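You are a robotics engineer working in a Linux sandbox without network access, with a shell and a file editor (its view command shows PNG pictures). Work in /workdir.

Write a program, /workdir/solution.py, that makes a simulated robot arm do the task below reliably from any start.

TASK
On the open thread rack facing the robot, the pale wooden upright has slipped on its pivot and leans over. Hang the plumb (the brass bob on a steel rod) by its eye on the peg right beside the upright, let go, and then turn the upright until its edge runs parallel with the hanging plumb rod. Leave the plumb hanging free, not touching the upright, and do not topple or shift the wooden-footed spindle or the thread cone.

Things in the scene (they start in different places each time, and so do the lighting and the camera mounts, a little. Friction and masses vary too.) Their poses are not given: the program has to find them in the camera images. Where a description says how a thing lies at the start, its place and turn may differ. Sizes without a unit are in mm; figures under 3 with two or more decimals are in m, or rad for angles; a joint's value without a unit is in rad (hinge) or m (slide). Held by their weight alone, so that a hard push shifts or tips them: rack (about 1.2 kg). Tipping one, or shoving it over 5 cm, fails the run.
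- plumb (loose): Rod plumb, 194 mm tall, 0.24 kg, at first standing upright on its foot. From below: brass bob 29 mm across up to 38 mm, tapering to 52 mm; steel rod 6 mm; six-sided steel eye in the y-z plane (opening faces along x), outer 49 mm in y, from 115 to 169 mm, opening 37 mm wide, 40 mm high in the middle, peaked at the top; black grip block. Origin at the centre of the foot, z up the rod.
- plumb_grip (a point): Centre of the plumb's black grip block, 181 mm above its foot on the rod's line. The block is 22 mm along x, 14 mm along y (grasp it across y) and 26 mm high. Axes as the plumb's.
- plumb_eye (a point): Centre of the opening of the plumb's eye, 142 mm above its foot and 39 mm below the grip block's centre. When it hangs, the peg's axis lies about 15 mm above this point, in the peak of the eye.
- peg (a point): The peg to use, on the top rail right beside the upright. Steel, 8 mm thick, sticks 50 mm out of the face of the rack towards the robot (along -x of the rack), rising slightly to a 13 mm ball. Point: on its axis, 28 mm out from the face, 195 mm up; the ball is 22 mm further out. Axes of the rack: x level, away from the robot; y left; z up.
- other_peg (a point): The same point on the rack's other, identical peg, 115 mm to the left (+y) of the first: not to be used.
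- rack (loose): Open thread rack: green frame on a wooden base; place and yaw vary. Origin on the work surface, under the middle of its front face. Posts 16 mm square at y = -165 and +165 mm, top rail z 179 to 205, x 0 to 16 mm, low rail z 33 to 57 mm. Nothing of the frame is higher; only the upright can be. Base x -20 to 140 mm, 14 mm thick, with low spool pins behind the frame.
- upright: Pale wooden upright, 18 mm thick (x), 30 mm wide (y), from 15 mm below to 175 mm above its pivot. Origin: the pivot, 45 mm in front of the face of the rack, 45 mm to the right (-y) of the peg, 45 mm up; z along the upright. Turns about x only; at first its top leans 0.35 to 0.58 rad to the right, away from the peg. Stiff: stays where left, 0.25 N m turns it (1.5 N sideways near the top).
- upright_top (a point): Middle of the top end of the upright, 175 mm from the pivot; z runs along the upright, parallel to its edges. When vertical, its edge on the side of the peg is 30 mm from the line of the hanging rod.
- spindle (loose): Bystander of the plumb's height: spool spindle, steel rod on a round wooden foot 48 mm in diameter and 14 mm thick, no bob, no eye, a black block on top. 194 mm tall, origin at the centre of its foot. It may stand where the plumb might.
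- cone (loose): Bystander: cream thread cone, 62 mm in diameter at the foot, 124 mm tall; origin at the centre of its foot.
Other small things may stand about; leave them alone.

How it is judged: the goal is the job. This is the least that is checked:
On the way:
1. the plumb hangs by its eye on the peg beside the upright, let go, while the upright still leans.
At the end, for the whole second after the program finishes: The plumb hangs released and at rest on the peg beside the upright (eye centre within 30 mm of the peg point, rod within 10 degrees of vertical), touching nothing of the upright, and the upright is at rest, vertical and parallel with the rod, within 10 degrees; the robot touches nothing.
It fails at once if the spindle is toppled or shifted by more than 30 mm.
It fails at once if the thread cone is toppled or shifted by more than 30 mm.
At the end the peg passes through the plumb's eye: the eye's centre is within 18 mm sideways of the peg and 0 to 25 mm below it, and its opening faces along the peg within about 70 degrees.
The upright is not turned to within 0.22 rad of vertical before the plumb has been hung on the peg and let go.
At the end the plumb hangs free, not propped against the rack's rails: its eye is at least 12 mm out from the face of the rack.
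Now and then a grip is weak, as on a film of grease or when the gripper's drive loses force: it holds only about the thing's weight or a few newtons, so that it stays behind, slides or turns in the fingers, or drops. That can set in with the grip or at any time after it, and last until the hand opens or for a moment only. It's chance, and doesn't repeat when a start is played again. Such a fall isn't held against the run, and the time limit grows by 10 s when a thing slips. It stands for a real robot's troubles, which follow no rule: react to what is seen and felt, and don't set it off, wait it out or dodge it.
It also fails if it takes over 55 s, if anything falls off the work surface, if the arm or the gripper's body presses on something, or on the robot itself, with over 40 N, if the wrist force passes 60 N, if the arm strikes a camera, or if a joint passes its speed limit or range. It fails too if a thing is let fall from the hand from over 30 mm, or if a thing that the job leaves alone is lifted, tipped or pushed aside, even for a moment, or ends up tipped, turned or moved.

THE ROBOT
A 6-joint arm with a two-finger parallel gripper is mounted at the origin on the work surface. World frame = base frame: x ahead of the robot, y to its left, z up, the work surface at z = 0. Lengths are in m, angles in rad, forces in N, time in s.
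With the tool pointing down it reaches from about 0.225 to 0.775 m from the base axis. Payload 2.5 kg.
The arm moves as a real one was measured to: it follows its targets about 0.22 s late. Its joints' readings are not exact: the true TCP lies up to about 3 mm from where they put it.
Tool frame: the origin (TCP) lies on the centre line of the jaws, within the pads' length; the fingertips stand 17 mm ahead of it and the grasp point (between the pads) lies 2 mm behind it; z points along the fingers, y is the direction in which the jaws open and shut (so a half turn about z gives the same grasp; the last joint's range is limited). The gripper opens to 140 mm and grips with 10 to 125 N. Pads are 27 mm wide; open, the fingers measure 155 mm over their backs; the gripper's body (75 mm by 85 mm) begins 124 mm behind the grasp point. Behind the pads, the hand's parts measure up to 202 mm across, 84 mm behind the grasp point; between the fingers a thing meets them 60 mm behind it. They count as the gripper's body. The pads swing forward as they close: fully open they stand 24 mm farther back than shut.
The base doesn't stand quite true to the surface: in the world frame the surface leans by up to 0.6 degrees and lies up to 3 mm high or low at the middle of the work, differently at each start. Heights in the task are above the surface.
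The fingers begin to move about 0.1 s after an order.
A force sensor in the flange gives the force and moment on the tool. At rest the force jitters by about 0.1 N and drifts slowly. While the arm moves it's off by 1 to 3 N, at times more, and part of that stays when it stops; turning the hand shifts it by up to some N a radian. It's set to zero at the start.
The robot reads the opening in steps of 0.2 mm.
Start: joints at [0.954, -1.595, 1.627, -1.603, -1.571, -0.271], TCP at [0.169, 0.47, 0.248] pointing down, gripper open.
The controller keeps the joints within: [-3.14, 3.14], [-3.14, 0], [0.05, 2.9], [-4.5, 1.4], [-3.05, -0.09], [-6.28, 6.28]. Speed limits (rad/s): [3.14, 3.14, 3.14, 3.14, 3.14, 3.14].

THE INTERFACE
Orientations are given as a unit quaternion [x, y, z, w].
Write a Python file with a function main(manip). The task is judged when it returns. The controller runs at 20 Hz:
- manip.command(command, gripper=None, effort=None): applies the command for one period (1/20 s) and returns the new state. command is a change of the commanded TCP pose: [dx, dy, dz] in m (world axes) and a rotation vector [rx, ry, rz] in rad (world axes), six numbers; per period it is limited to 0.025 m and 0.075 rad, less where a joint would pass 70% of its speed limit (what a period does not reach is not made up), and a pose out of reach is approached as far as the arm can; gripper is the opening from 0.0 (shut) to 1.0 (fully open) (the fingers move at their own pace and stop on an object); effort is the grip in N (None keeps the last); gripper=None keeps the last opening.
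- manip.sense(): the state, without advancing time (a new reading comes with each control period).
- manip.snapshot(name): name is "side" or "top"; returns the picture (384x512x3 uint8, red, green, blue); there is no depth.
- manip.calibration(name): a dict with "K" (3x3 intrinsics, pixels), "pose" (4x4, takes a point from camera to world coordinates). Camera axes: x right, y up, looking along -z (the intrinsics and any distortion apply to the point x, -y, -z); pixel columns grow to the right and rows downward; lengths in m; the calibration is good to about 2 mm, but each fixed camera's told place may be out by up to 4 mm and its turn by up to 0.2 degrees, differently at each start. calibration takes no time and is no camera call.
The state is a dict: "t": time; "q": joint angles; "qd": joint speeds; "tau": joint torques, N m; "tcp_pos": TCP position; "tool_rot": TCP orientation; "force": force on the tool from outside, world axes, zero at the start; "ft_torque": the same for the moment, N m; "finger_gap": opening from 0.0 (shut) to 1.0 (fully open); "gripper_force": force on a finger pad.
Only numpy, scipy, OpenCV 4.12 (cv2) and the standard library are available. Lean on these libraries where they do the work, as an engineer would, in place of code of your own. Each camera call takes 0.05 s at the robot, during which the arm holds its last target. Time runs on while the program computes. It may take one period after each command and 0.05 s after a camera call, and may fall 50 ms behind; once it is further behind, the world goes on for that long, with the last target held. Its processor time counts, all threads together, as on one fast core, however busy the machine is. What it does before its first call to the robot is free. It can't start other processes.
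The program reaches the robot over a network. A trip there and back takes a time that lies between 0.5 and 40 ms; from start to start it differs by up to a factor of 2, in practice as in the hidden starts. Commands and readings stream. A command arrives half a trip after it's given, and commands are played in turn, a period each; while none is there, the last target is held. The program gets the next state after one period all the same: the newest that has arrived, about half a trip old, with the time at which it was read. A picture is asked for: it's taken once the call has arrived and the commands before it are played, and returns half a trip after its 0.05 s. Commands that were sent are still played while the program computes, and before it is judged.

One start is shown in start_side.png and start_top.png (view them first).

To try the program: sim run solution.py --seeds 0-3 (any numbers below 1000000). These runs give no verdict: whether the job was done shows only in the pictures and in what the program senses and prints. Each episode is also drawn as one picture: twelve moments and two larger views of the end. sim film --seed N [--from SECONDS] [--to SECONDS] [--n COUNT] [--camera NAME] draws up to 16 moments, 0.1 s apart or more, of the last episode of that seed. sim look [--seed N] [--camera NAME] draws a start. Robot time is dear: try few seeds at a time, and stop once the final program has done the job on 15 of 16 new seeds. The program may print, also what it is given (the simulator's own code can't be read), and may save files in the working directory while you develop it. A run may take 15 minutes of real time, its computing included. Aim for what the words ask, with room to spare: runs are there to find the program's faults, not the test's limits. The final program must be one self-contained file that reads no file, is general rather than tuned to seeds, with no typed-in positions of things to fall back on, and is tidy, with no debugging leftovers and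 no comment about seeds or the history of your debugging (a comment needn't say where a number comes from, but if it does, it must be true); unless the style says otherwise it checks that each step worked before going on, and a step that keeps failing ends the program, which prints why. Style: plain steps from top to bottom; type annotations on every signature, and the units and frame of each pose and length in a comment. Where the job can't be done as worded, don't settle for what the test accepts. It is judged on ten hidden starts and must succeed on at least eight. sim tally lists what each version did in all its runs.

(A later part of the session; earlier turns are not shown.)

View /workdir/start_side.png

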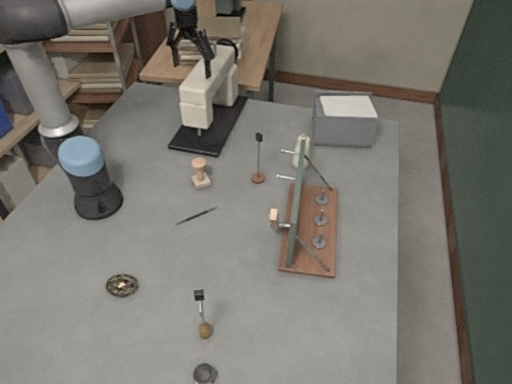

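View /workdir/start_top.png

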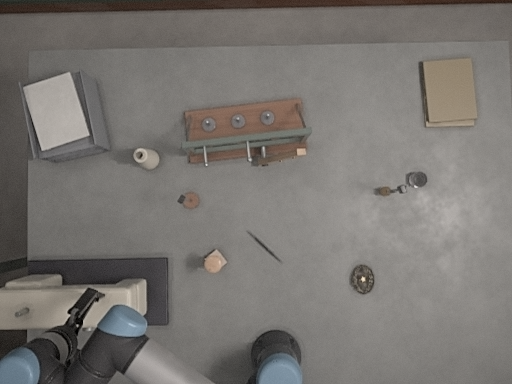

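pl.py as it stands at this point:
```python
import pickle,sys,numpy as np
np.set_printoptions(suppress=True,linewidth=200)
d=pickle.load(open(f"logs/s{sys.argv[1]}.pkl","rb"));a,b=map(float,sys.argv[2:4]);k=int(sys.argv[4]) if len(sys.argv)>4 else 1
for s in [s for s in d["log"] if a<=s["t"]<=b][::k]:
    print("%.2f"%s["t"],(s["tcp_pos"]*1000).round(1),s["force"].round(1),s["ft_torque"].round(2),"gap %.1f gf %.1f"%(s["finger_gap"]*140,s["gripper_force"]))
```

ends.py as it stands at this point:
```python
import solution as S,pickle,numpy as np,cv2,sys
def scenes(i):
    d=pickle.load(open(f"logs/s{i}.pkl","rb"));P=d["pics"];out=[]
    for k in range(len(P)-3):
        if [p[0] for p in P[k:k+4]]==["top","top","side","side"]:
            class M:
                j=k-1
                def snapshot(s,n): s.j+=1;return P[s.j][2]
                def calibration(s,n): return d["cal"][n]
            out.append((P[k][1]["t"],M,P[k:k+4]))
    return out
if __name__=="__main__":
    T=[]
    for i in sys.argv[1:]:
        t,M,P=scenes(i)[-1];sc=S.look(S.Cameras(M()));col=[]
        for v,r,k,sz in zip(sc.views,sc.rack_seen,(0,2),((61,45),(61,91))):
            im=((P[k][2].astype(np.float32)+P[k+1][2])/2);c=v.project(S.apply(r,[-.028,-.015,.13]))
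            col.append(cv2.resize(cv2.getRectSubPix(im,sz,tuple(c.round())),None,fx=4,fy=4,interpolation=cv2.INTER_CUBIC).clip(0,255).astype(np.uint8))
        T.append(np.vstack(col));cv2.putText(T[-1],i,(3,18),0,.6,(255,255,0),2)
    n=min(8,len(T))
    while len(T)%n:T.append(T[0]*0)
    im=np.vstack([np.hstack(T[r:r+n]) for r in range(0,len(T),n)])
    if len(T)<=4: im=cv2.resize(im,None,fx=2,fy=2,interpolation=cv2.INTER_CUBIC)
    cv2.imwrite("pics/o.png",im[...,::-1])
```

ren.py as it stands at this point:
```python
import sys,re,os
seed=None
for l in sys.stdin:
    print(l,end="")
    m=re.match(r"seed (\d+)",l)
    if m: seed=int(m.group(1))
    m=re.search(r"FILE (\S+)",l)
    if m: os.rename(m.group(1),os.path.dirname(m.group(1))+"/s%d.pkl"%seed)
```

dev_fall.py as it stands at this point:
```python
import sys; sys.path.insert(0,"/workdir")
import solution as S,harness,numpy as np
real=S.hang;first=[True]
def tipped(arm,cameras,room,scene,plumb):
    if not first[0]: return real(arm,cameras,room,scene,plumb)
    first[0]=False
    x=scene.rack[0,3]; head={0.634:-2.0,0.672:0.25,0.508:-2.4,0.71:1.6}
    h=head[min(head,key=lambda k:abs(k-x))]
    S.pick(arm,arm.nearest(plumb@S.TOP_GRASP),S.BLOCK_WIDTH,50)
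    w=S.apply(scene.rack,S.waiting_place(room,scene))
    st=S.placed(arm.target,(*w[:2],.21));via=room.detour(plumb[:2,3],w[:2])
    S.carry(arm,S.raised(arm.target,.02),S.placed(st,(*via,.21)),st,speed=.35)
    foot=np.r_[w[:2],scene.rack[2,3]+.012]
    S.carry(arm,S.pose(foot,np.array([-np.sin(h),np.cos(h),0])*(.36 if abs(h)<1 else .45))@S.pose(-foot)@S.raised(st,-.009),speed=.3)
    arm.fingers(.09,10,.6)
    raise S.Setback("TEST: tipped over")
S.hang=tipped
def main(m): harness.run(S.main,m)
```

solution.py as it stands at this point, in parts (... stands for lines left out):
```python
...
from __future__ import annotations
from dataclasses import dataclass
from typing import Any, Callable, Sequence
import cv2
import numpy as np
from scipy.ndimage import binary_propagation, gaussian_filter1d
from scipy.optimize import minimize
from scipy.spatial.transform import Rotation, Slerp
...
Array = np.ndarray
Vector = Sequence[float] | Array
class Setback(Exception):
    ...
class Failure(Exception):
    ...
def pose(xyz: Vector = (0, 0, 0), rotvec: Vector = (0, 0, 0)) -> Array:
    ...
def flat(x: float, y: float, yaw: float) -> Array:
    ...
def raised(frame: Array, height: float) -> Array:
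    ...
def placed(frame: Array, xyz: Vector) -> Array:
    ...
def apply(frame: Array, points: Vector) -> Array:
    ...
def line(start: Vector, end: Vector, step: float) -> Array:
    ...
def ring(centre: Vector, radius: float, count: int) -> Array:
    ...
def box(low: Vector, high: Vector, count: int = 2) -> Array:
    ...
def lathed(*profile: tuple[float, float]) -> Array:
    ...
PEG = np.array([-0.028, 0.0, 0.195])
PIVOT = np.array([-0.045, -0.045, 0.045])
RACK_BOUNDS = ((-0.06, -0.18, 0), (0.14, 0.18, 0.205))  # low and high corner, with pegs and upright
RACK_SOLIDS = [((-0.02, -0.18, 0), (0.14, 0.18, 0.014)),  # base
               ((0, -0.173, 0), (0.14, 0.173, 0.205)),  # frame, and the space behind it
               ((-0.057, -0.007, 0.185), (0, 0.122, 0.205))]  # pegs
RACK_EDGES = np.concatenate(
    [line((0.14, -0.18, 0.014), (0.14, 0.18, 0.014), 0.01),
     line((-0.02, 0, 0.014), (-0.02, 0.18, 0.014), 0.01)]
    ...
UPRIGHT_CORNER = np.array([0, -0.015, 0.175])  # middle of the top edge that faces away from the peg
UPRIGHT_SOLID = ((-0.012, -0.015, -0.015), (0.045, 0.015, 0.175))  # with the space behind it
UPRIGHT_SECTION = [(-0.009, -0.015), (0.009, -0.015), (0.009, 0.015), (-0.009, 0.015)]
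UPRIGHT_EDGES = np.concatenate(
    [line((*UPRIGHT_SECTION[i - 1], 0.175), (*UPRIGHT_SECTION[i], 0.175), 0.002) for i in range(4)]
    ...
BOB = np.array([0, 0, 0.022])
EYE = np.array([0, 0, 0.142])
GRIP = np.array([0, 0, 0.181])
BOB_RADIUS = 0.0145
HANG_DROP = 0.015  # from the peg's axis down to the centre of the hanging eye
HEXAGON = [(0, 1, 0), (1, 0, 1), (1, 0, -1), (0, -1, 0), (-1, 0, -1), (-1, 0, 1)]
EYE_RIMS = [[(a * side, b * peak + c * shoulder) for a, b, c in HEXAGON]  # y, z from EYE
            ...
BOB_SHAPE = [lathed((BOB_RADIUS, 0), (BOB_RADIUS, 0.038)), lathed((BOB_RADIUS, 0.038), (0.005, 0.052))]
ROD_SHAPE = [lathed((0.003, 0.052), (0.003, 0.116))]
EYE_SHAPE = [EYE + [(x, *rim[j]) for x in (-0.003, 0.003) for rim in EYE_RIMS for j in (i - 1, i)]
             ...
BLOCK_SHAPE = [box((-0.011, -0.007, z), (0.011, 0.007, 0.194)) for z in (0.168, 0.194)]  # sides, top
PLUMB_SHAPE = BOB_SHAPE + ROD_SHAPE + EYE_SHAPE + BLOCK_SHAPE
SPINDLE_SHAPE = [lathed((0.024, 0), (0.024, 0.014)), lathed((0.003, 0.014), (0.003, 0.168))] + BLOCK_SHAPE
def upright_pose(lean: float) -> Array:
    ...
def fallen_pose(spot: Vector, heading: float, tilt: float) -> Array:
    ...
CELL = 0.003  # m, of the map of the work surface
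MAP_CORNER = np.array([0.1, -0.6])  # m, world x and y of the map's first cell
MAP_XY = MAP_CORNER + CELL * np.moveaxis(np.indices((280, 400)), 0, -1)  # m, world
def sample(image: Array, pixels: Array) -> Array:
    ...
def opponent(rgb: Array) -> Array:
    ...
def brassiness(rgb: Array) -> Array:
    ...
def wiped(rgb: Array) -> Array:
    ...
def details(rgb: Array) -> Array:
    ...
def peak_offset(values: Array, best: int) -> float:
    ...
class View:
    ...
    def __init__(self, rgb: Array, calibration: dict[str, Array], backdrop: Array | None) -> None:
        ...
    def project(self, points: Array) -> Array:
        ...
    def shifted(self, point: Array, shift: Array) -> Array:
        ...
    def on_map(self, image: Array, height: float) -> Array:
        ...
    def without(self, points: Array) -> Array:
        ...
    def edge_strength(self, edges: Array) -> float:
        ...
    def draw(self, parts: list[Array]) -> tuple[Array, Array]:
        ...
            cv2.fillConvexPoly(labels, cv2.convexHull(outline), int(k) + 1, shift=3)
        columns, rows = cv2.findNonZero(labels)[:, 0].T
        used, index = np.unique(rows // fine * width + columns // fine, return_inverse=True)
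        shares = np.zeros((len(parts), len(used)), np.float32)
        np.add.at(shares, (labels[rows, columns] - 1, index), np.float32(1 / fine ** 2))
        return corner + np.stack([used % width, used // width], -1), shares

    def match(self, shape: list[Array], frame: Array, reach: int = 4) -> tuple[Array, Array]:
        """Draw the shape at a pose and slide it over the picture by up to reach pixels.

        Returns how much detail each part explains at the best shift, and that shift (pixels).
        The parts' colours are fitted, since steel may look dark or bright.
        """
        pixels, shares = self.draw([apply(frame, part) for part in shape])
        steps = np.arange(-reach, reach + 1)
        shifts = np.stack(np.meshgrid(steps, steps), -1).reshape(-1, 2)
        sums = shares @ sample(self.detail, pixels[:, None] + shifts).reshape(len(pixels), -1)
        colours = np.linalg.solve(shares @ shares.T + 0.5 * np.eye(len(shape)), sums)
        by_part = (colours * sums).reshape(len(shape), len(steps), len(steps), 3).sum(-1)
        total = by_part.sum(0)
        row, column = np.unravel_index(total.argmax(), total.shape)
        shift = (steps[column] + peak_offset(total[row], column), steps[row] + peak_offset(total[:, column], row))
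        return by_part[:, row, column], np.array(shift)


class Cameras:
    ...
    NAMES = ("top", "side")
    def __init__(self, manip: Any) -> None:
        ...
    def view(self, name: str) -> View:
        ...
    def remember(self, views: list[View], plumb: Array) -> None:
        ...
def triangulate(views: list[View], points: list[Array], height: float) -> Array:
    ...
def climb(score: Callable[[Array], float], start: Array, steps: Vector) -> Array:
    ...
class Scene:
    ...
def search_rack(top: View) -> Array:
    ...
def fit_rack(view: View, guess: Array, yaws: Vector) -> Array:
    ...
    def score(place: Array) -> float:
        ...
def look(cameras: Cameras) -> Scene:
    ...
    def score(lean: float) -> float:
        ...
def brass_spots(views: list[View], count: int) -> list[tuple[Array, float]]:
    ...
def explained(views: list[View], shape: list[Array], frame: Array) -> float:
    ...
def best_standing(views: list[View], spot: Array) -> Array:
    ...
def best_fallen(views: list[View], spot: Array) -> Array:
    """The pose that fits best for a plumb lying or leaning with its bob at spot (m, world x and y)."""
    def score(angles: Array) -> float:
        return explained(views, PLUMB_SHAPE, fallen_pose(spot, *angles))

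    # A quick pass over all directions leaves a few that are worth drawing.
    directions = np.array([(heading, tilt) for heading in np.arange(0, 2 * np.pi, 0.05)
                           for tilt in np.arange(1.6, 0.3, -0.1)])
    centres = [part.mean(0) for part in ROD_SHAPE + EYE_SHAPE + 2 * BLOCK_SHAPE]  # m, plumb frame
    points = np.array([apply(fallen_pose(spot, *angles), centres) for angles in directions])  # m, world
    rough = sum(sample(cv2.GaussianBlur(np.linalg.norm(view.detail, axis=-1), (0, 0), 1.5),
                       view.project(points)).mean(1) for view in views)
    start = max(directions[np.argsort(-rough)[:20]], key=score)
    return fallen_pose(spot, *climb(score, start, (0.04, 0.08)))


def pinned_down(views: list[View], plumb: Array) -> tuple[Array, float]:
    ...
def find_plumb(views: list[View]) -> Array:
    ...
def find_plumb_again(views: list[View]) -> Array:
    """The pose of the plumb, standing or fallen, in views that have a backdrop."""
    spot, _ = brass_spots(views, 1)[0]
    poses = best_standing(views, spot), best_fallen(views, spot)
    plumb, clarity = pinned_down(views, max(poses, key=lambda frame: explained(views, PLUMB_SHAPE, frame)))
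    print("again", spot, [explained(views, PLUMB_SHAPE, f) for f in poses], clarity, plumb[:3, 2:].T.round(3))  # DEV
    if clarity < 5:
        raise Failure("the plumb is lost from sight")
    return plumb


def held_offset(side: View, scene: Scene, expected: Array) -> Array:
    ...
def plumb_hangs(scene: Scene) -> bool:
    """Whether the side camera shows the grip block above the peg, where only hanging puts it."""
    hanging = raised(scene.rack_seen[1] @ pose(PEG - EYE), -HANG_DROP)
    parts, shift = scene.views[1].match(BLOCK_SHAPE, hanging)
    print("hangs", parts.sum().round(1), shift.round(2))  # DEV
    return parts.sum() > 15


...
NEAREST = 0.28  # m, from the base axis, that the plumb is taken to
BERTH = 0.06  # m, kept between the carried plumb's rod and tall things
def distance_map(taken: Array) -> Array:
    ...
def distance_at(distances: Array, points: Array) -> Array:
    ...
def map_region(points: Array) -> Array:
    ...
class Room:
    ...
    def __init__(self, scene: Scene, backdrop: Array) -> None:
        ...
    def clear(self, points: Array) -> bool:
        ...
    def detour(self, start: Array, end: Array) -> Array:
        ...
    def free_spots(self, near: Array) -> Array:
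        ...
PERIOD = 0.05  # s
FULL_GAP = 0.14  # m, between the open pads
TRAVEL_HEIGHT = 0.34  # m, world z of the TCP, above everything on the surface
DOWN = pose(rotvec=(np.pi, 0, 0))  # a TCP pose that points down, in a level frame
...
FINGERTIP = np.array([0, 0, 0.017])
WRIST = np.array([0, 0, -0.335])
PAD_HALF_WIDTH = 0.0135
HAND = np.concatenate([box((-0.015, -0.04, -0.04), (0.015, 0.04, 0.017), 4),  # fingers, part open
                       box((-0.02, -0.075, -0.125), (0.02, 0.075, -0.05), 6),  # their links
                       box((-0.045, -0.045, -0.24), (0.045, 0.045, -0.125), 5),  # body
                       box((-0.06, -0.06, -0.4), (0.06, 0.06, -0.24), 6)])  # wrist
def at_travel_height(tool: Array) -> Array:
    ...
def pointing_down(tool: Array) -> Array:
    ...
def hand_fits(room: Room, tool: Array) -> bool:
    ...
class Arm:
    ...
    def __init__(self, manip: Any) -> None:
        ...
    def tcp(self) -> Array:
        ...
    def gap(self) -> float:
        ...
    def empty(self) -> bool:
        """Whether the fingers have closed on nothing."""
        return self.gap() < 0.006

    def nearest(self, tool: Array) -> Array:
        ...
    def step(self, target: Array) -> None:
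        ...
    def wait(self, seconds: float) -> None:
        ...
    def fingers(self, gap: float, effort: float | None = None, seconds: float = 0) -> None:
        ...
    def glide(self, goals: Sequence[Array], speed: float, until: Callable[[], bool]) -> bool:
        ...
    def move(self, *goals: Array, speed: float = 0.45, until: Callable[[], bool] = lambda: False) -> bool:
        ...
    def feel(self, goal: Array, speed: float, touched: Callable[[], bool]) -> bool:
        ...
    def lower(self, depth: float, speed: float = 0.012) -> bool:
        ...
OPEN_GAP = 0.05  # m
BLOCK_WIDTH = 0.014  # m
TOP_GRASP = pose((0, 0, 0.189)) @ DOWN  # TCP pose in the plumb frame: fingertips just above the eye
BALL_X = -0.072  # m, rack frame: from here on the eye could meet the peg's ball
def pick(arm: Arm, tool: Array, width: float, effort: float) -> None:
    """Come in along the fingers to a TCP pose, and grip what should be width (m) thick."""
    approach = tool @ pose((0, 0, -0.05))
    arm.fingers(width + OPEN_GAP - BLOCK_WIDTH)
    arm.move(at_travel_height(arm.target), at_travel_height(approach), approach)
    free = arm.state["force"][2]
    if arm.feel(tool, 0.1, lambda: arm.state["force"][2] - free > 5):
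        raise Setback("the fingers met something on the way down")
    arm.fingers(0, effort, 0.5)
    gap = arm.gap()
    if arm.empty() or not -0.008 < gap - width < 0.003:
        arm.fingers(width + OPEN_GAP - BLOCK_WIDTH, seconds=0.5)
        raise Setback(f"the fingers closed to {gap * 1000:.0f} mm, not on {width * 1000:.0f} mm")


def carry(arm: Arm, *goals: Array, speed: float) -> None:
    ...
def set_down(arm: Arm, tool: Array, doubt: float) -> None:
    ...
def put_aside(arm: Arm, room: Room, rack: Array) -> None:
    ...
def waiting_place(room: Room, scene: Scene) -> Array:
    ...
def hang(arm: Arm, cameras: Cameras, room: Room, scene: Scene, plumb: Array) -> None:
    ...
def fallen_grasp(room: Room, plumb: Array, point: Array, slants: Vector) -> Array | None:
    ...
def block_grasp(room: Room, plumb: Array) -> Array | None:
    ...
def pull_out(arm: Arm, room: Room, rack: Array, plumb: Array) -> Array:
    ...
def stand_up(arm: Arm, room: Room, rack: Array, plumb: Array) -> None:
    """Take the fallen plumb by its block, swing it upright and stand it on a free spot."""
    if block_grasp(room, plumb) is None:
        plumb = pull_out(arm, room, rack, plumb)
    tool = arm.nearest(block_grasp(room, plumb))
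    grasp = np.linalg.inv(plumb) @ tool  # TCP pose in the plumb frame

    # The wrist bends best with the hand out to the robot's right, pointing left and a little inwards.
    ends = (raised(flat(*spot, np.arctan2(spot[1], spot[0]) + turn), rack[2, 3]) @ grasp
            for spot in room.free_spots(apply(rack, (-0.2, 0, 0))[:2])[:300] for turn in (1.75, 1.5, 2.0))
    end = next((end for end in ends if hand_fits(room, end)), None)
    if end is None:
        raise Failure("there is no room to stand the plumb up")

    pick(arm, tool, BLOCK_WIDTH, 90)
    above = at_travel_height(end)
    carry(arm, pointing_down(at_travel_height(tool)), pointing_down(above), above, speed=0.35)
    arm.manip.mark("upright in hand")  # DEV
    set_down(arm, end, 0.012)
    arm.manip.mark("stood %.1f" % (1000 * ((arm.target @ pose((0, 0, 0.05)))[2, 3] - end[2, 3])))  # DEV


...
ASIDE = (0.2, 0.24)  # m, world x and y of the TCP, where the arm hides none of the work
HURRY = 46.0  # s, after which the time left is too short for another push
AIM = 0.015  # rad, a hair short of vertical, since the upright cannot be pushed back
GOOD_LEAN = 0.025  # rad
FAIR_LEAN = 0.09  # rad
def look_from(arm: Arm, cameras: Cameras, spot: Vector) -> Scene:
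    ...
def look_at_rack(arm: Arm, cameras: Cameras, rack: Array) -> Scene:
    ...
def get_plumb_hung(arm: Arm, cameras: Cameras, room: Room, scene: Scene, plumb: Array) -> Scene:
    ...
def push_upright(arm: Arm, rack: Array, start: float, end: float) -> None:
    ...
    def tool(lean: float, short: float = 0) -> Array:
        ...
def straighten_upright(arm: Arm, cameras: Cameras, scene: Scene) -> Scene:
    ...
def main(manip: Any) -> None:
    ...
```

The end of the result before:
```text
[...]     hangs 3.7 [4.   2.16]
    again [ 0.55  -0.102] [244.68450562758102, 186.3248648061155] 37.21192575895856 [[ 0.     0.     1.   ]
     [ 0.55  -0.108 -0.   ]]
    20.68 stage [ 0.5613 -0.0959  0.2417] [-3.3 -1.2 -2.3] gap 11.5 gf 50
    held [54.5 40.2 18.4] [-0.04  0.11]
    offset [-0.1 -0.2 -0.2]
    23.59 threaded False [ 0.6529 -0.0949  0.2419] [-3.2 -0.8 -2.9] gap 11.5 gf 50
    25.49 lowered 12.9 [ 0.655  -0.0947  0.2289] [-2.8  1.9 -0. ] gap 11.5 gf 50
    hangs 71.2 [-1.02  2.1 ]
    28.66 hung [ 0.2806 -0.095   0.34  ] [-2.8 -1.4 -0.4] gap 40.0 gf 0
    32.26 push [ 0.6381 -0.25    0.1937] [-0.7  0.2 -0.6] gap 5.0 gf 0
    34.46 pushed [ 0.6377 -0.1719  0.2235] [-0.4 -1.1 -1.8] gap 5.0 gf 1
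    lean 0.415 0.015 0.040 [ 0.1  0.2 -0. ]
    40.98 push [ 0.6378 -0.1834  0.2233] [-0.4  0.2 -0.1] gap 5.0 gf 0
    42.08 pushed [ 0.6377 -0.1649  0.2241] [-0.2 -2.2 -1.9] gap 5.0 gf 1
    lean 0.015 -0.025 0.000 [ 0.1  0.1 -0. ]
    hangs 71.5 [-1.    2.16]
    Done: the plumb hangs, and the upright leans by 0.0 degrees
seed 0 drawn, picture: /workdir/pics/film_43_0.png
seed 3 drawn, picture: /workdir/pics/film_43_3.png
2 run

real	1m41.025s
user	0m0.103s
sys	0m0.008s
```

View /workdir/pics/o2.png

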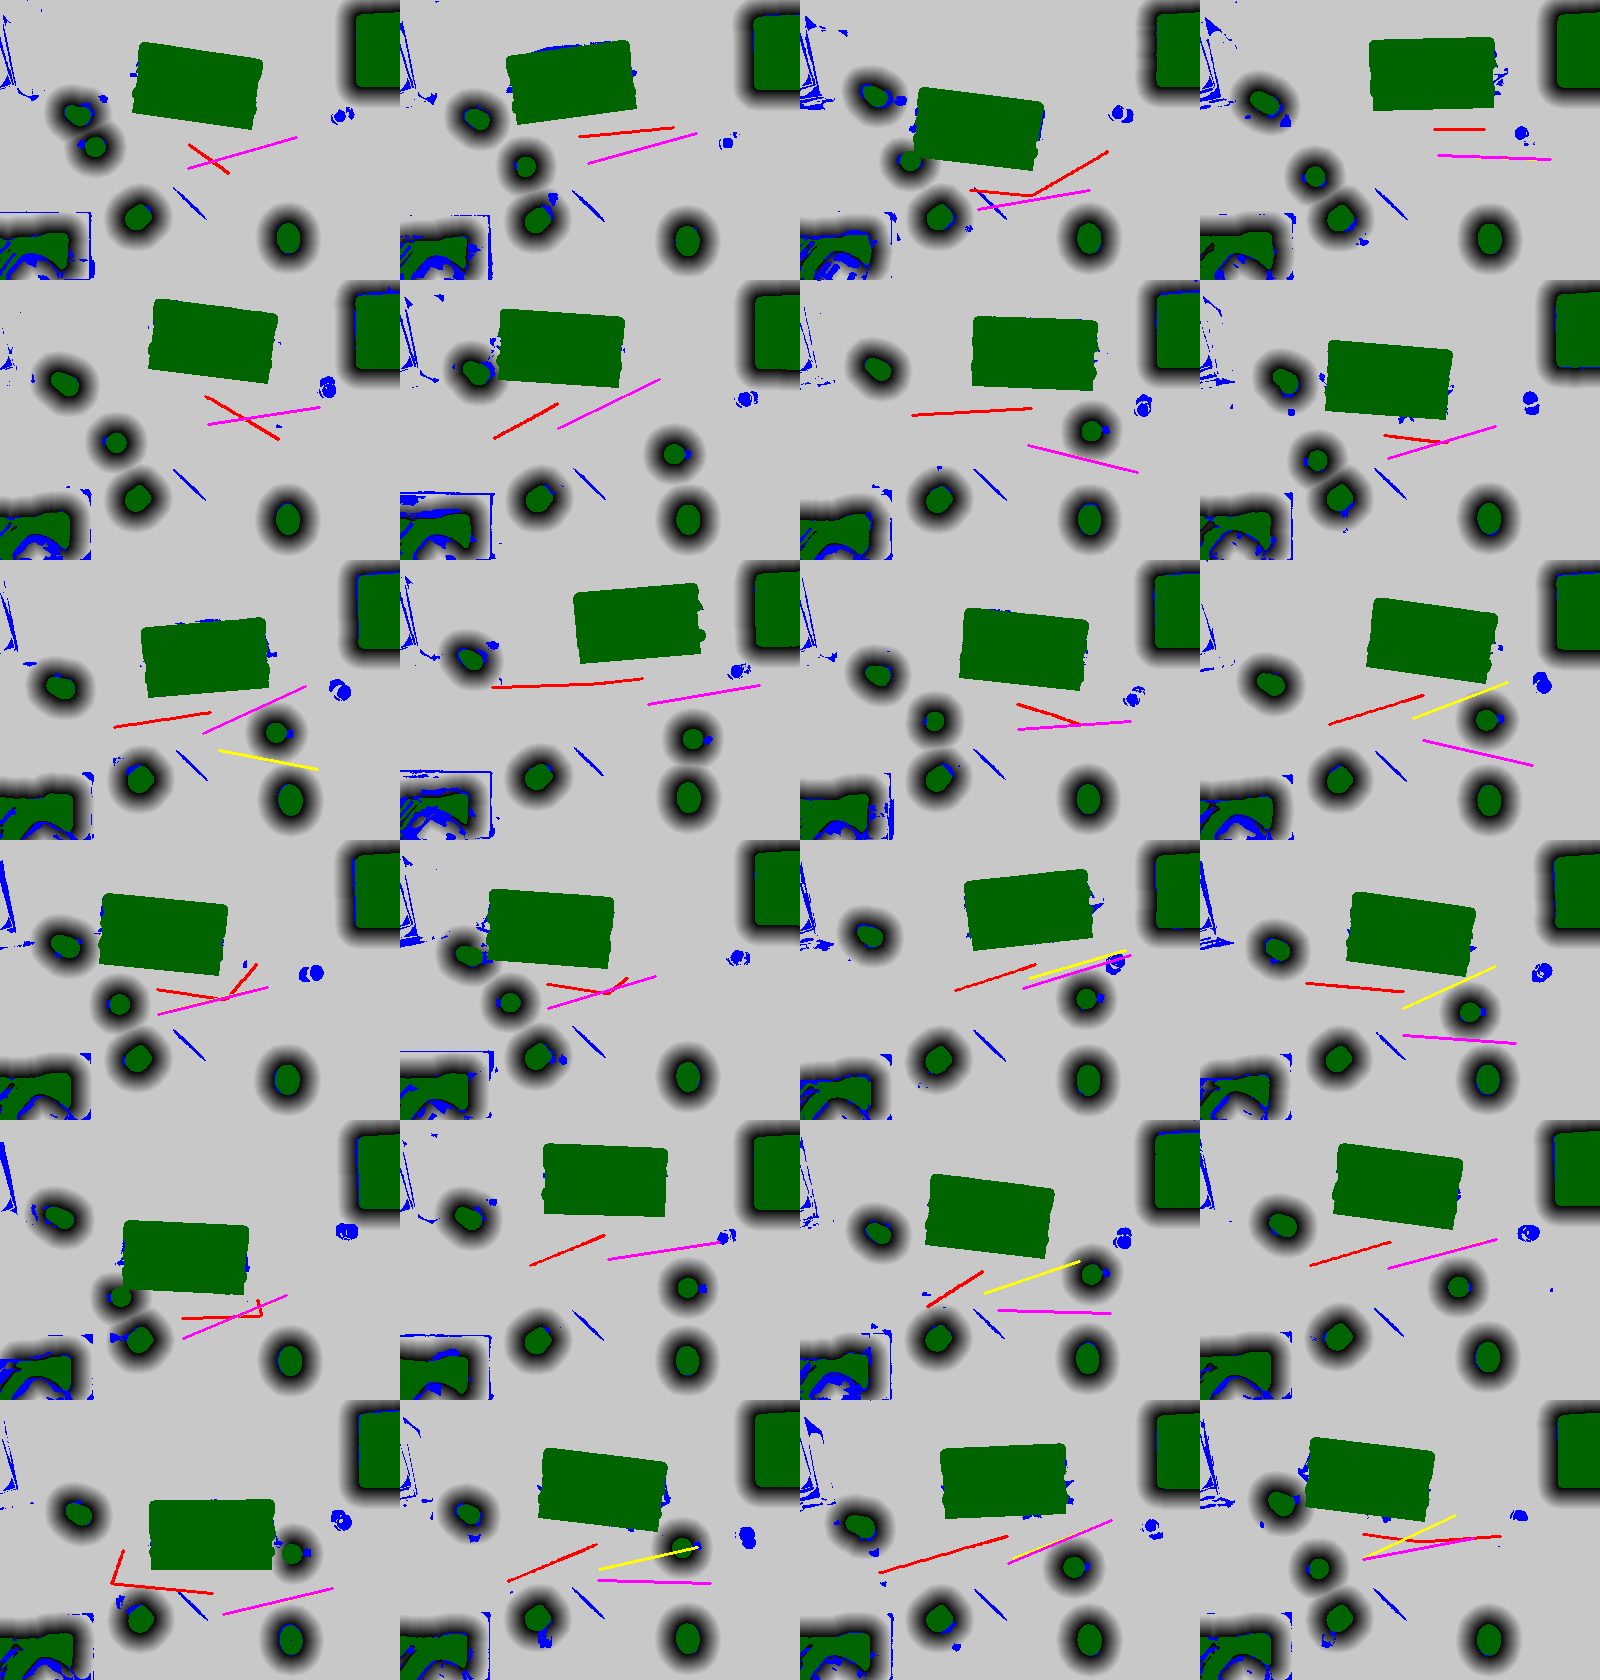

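```bash
cd /workdir; sim film --seed 0 --from 15 --to 28 --n 16; python3 pl.py 0 15.5 26.5 5
cat > t10.py <<'E'
from ends import *
T=[]
for i in sys.argv[1:]:
  bd={}
  for k,(t,M,P) in enumerate(scenes(i)):
    c=S.Cameras(M());c.backdrops=bd;sc=S.look(c)
    if k==0: c.remember(sc.views,S.find_plumb(sc.views));bd=c.backdrops;continue
    if S.plumb_hangs(sc): continue
    try: p=S.find_plumb_again(sc.views)
    except S.Failure: p=S.best_fallen(sc.views,S.brass_spots(sc.views,1)[0][0])
    col=[]
    for v in sc.views:
        u=v.project(S.apply(p,[0,0,.09])).round();row=[]
        for im,ov in((v.rgb,0),(128+100*v.detail[...,[0,0,0]],1)):
            im=cv2.resize(cv2.getRectSubPix(np.ascontiguousarray(im,np.float32),(121,121),tuple(u)),None,fx=3,fy=3,interpolation=cv2.INTER_CUBIC).clip(0,255).astype(np.uint8)
            if ov:
              for q in S.PLUMB_SHAPE: cv2.polylines(im,[cv2.convexHull(np.rint((v.project(S.apply(p,q))-u+60.5)*3).astype(np.int32))],True,(255,255,0))
            row.append(im)
        col+=row
    T.append(np.hstack(col))
cv2.imwrite("pics/o.png",np.vstack(T)[...,::-1])
E
python3 t10.py 0
```

View /workdir/pics/o.png

```text
picture: /workdir/pics/part_2_0.png
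15.50 [ 382.6 -162.1   87. ] [ 1.6 -0.9  2.3] [-0.4   0.21 -0.02] gap 50.1 gf 0.0
15.75 [ 382.6 -162.    86. ] [ 2.3 -0.8  2.2] [-0.39  0.18 -0.02] gap 50.1 gf 0.0
16.00 [ 383.6 -160.7   79.2] [ 1.6 -0.6  3.3] [-0.38  0.21 -0.02] gap 50.1 gf 0.0
16.25 [ 386.3 -156.6   59.7] [ 1.9 -1.2  2.8] [-0.39  0.21 -0.02] gap 50.1 gf 0.0
16.50 [ 388.5 -152.7   42.7] [ 2.2 -0.2  1.9] [-0.38  0.19 -0.02] gap 50.1 gf 0.0
16.75 [ 389.1 -151.8   38.2] [ 1.3 -0.1  2.2] [-0.38  0.21 -0.02] gap 50.1 gf 0.0
17.00 [ 389.1 -151.6   37.6] [ 0.2 -0.1  5.9] [0.1  0.64 0.26] gap 9.1 gf 76.0
17.25 [ 389.3 -151.8   37.7] [ 1.4 -0.3  4.6] [-0.35  0.15 -0.02] gap 8.2 gf 82.2
17.50 [ 389.2 -151.6   38.2] [ 1.7 -0.8  1.2] [-0.48  0.24 -0.03] gap 8.2 gf 81.9
17.75 [ 389.2 -151.9   61.8] [ 1.5 -0.4 -1.8] [-0.79  0.44 -0.04] gap 6.8 gf 85.2
18.00 [ 390.5 -153.3  132.5] [ 1.   0.4 -1.6] [-0.64  0.36 -0.02] gap 6.4 gf 85.6
18.25 [ 390.9 -153.5  218.1] [ 1.  -1.3 -2.4] [-0.47  0.22 -0.02] gap 6.4 gf 86.9
18.50 [ 391.2 -150.7  298.4] [ 1.  -1.1 -0.9] [-0.29  0.16  0.02] gap 6.4 gf 87.2
18.75 [ 394.  -134.   333.6] [ 3.7 -2.2 -1.1] [-0.25  0.06 -0.01] gap 6.4 gf 87.3
19.00 [ 399.5 -109.   339.1] [ 5.1 -5.  -2.1] [-0.24  0.02 -0.04] gap 6.4 gf 87.3
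19.25 [405.6 -82.8 339.7] [ 6.1 -6.5 -2. ] [-0.25 -0.01 -0.08] gap 6.4 gf 87.4
19.50 [411.9 -56.5 339.8] [ 7.6 -9.3 -2.2] [-0.27 -0.03 -0.11] gap 6.4 gf 87.4
19.75 [418.1 -30.1 339.8] [  6.2 -12.9  -2.1] [-0.31 -0.03 -0.12] gap 6.4 gf 87.5
20.00 [424.4  -3.7 339.8] [  5.6 -14.8  -2.7] [-0.33 -0.01 -0.14] gap 6.4 gf 87.5
20.25 [430.   20.9 339.8] [  2.8 -15.7  -2.2] [-0.22  0.04 -0.19] gap 6.4 gf 87.6
20.50 [431.1  32.6 337.9] [  1.8 -17.3  -3.8] [-0.81 -0.15 -0.15] gap 6.4 gf 87.8
20.75 [430.7  34.9 336.7] [  0.9 -16.6  -6.2] [-1.62 -0.37 -0.1 ] gap 6.4 gf 88.7
21.00 [430.8  35.5 337.1] [  0.7 -14.8  -8.2] [-2.27 -0.55 -0.06] gap 6.4 gf 89.9
21.25 [431.7  35.  338. ] [  1.1 -12.4 -10.5] [-2.75 -0.69 -0.02] gap 6.4 gf 90.8
21.50 [433.   34.1 339.4] [  0.  -10.6 -11.1] [-2.8  -0.7  -0.01] gap 6.4 gf 91.3
21.75 [433.2  34.  339.8] [  0.1  -9.9 -11. ] [-2.8  -0.69 -0.01] gap 6.4 gf 91.4
22.00 [433.3  34.  334.8] [ -0.2 -10.4  -8.8] [-2.66 -0.66 -0.  ] gap 6.4 gf 91.5
22.25 [433.6  33.7 303.3] [ -0.7 -11.   -9.5] [-2.73 -0.67  0.  ] gap 6.4 gf 91.5
22.50 [433.7  33.6 256.1] [  0.1 -10.7  -9.7] [-2.79 -0.7  -0.03] gap 6.4 gf 91.5
22.75 [433.5  33.8 215.1] [  0.1 -10.2 -10.6] [-2.92 -0.73 -0.02] gap 6.4 gf 91.5
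23.00 [433.2  34.  201.6] [ -0.1 -11.3  -9.8] [-2.82 -0.7  -0.  ] gap 6.4 gf 91.5
23.25 [433.2  34.  199.7] [ -0.  -10.9  -9.9] [-2.78 -0.7   0.  ] gap 6.4 gf 91.5
23.50 [433.2  34.  199.2] [  0.1 -10.6  -9.9] [-2.78 -0.68 -0.01] gap 6.4 gf 91.5
23.75 [433.2  34.  197.3] [ -0.4 -10.8 -10. ] [-2.79 -0.68 -0.  ] gap 6.4 gf 91.5
24.00 [433.2  34.  194.5] [ -0.2 -10.9 -10.4] [-2.8  -0.69 -0.01] gap 6.4 gf 91.5
24.25 [433.1  34.5 193.4] [  1.1 -12.2   8.3] [ 2.79  0.92 -0.  ] gap 6.4 gf 92.8
24.50 [433.2  34.2 193.7] [  0.5 -11.7  -3.8] [-0.84 -0.17 -0.05] gap 7.8 gf 71.7
24.75 [433.2  34.1 193.6] [ -0.  -10.9  -8. ] [-2.18 -0.5  -0.  ] gap 49.0 gf 0.0
25.00 [433.2  34.2 193.6] [ -0.1 -10.7  -8.1] [-2.17 -0.51 -0.01] gap 50.1 gf 0.0
25.25 [433.2  33.8 193.7] [  0.2 -11.1  -8.2] [-2.19 -0.52 -0.01] gap 50.1 gf 0.0
25.50 [436.9  21.7 198. ] [-0.  -9.7 -8.6] [-2.18 -0.5   0.  ] gap 50.1 gf 0.0
25.75 [444.2  -2.9 206.3] [ -0.3 -10.8  -7.4] [-2.19 -0.51 -0.01] gap 50.1 gf 0.0
26.00 [446.2 -10.4 208.9] [  0.2 -10.5  -7.9] [-2.17 -0.51 -0.01] gap 50.1 gf 0.0
26.25 [446.4 -11.3 210. ] [  0.1 -10.6  -8.7] [-2.26 -0.52 -0.  ] gap 50.1 gf 0.0
26.50 [446.8 -11.8 240.7] [ -0.3 -10.2  -9.5] [-2.36 -0.56  0.01] gap 50.1 gf 0.0
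hangs 0.0 [-3.41  4.  ]
again [ 0.478 -0.006] [146.74258095260092, 297.352803807839] 61.954966873811024 [[-0.539 -0.839  0.071]
 [ 0.49   0.005  0.013]]
hangs 0.1 [-4.  4.]
again [0.424 0.051] [204.47230386619492, 225.06045397998147] 4.896870837140218 [[-0.336  0.924  0.183]
 [ 0.436  0.025  0.016]]
```

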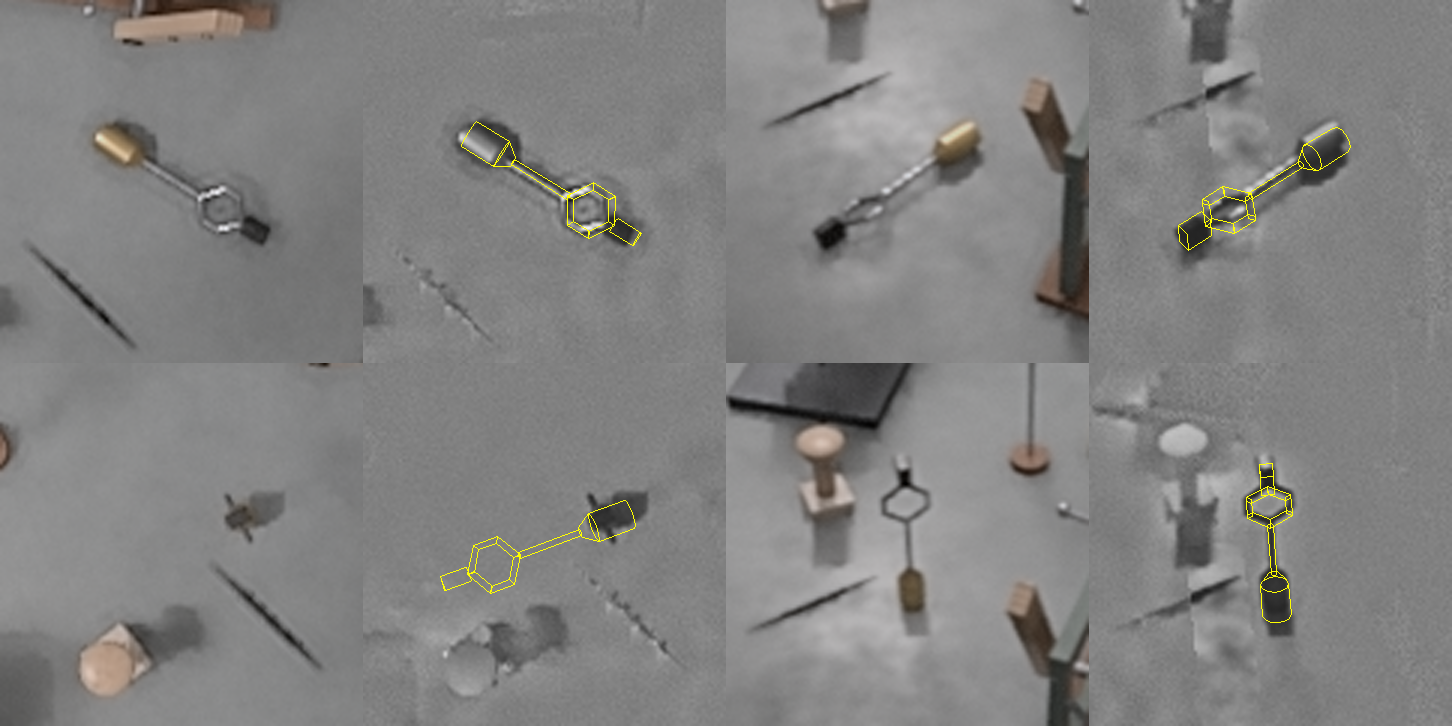

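```bash
cd /workdir; python3 - <<'E'
s=open("solution.py").read()
def rep(a,b,n=1):
    global s
    assert s.count(a)==n,(a,s.count(a))
    s=s.replace(a,b)
rep('''    return fallen_pose(spot, *climb(score, start, (0.04, 0.08)))
''','''    heading, tilt = climb(score, start, (0.04, 0.08))
    if tilt > 1.35:  # the pictures tell a small slope poorly, and there is nothing so low to lean on
        tilt = np.pi / 2
        heading = max(heading + np.arange(-0.1, 0.11, 0.02), key=lambda turn: score(np.array([turn, tilt])))
    return fallen_pose(spot, heading, tilt)
''')
rep("the pictures tell a small slope poorly, and there is nothing so low to lean on","the pictures tell a small slope poorly: take it as lying flat")
rep('''    plumb, clarity = pinned_down(views, max(poses, key=lambda frame: explained(views, PLUMB_SHAPE, frame)))
    print("again", spot, [explained(views, PLUMB_SHAPE, f) for f in poses], clarity, plumb[:3, 2:].T.round(3))  # DEV
''','''    plumb, clarity = max((pinned_down(views, frame) for frame in poses), key=lambda fit: fit[1])
    print("again", spot, [round(pinned_down(views, f)[1], 1) for f in poses], plumb[:3, 2:].T.round(3).tolist())  # DEV
''')
rep("reach: int = 4","reach: int = 5")
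rep("scene.views[1].match(BLOCK_SHAPE, hanging)","scene.views[1].match(BLOCK_SHAPE, hanging, 4)")
rep("self.gap() < 0.006","self.gap() < 0.003")
rep("if arm.empty() or not -0.008 < gap - width < 0.003:","if not -0.009 < gap - width < 0.003:")
rep("BLOCK_WIDTH, 90)","BLOCK_WIDTH, 80)")
open("solution.py","w").write(s)
s=open("dev_fall.py").read()
s=s.replace("(.36 if abs(h)<1 else .45)",".45")
open("dev_fall.py","w").write(s)
E
python3 t10.py 0 1 3 4 8 | grep again;  sim run dev_fall.py --seeds 2-4 | python3 ren.py | grep -v -e FILE -e printed;  python3 t10.py 2 3 4 >/dev/null
```

View /workdir/pics/o.png

```text
again [ 0.478 -0.006] [5.5, 59.7] [[-0.54, -0.842, 0.0], [0.49, 0.007, 0.014]]
again [0.424 0.051] [27.0, 5.9] [[0.0, 0.0, 1.0], [0.425, 0.054, 0.001]]
again [ 0.556 -0.219] [36.4, 2.6] [[0.0, 0.0, 1.0], [0.556, -0.219, -0.001]]
again [ 0.55  -0.102] [37.2, 28.2] [[0.0, 0.0, 1.0], [0.55, -0.108, -0.0]]
again [ 0.457 -0.234] [43.1, 6.2] [[0.0, 0.0, 1.0], [0.462, -0.236, -0.0]]
again [ 0.478 -0.03 ] [31.5, 8.7] [[0.0, 0.0, 1.0], [0.48, -0.031, -0.0]]
seed 2: stopped at 55.00 s: out of time (55.0 s, 2.56 s of it while the program computed)
  peaks (forces smoothed over 0.04 s; joint_speed as a share of its limit): {'wrist_N': 10.51, 'joint_speed': 0.6}
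    RESYNC [ 0.00123938 -0.00147924  0.00020864] 10.7583
    12.0 s: TEST: tipped over
    hangs 0.0 [1.34 1.96]
    again [0.34  0.057] [4.8, 46.9] [[-0.742, -0.671, 0.0], [0.354, 0.069, 0.014]]
    24.32 upright in hand [0.3121 0.0631 0.3396] [-4.2 -0.4 -3.1] gap 9.5 gf 79
    29.27 stood -1.0 [0.3203 0.0149 0.183 ] [-4.3 -0.6 -1.1] gap 50.1 gf 0
    hangs 0.0 [-2.92  4.  ]
    again [0.316 0.075] [31.1, 14.0] [[0.0, 0.0, 1.0], [0.315, 0.075, 0.0]]
    39.65 stage [0.3684 0.0879 0.2418] [-2.8 -1.7 -2.1] gap 11.6 gf 49
    held [43.6 21.6 12.1] [0.58 0.26]
    offset [ 1.8  0.  -0.7]
    42.78 threaded False [0.4777 0.0751 0.2425] [-3.1 -1.4 -2.5] gap 11.6 gf 49
    44.98 lowered 16.5 [0.4791 0.0752 0.2261] [-1.6 -0.6  1.6] gap 11.6 gf 50
    hangs 57.2 [0.31 1.61]
    47.57 hung [0.2801 0.0717 0.3399] [-2.2 -1.7 -0. ] gap 40.0 gf 0
    51.07 push [ 0.4462 -0.072   0.1972] [-4.5  1.7  0.4] gap 5.0 gf 0
    53.07 pushed [0.4547 0.0005 0.2233] [-4.  -0.2 -1.8] gap 5.0 gf 1
seed 3: ran (34.61 s, 2.33 s of it while the program computed)
  peaks (forces smoothed over 0.04 s; joint_speed as a share of its limit): {'wrist_N': 17.74, 'joint_speed': 0.59}
    RESYNC [ 0.00061412 -0.00092528 -0.00072314] 10.225
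    11.4 s: TEST: tipped over
    RESYNC [-0.00791262 -0.0005896   0.02944785] 14.575
    hangs 18.0 [4.   2.25]
    16.29 hung [0.2  0.24 0.34] [-2.1 -0.6 -0.8] gap 90.1 gf 0
    20.44 push [ 0.6426 -0.2414  0.1941] [-0.9  0.4 -0.7] gap 5.0 gf 0
    22.54 pushed [ 0.6449 -0.1638  0.2233] [-0.6 -1.4 -1.7] gap 5.0 gf 1
    lean 0.415 0.015 0.035 [ 0.  0. -0.]
    28.99 push [ 0.6446 -0.1747  0.2239] [-0.4 -0.1 -0.2] gap 5.0 gf 0
    29.94 pushed [ 0.6451 -0.1578  0.224 ] [ 0.  -1.5 -1.2] gap 5.0 gf 1
    lean 0.015 -0.020 0.000 [ 0.1 -0.  -0. ]
    hangs 18.7 [4.  2.2]
    Done: the plumb hangs, and the upright leans by 0.0 degrees
seed 4: stopped at 55.00 s: out of time (55.0 s, 3.14 s of it while the program computed)
  peaks (forces smoothed over 0.04 s; joint_speed as a share of its limit): {'wrist_N': 12.49, 'joint_speed': 0.58}
    10.8 s: TEST: tipped over
    hangs 0.2 [0.23 2.18]
    again [0.571 0.024] [24.5, 34.2] [[-0.113, 0.994, 0.0], [0.573, 0.004, 0.014]]
    22.31 upright in hand [ 0.5067 -0.0268  0.3395] [ 2.1  0.9 -9.4] gap 16.1 gf 79
    26.76 stood 5.3 [ 0.5141 -0.0752  0.1886] [ 1.7  0.5 -6.4] gap 50.1 gf 0
    hangs 0.2 [4.   3.09]
    again [ 0.502 -0.015] [27.5, 6.4] [[0.0, 0.0, 1.0], [0.506, -0.015, -0.0]]
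    38.33 stage [ 0.5901 -0.0184  0.2411] [ 0.7  5.3 -2.6] gap 11.9 gf 50
    held [35.7 20.7  2.4] [-1.66 -0.77]
    offset [-5.1  0.5  1.3]
    41.37 threaded False [ 0.6864 -0.0302  0.2397] [ 0.9  5.8 -2.8] gap 11.9 gf 50
    43.42 lowered 14.7 [ 0.6876 -0.0297  0.2251] [ 1.8  8.3 -0.6] gap 11.9 gf 50
    hangs 49.5 [-0.2   0.44]
    46.56 hung [ 0.28   -0.0333  0.34  ] [ 0.5  5.6 -0.3] gap 40.0 gf 0
    50.06 push [ 0.645  -0.1912  0.1855] [ 0.7 -1.   0.4] gap 5.0 gf 0
    52.41 pushed [ 0.6568 -0.1036  0.2229] [ 1.  -2.2 -1.5] gap 5.0 gf 1
seed 2 drawn, picture: /workdir/pics/film_46_2.png
seed 3 drawn, picture: /workdir/pics/film_46_3.png
seed 4 drawn, picture: /workdir/pics/film_46_4.png
3 run
```

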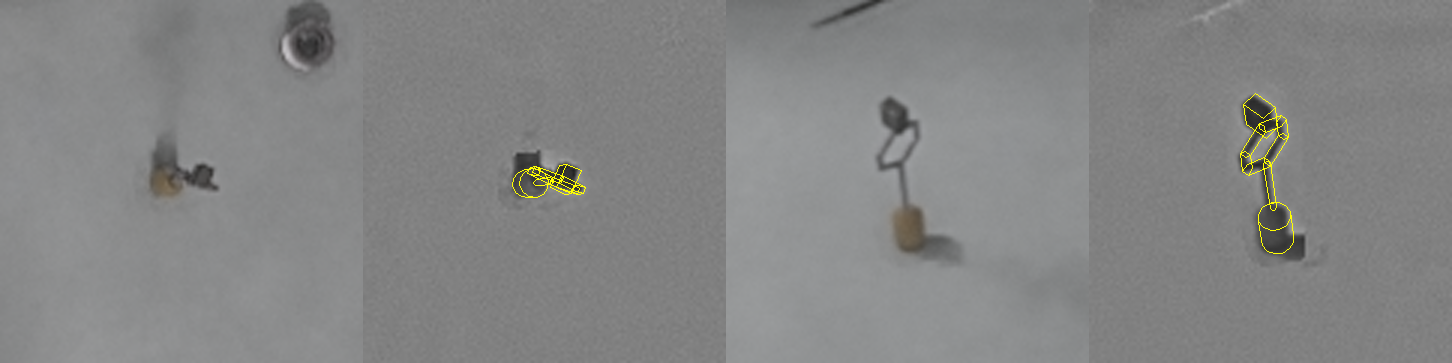

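View /workdir/pics/film_46_3.png

View /workdir/pics/film_46_2.png

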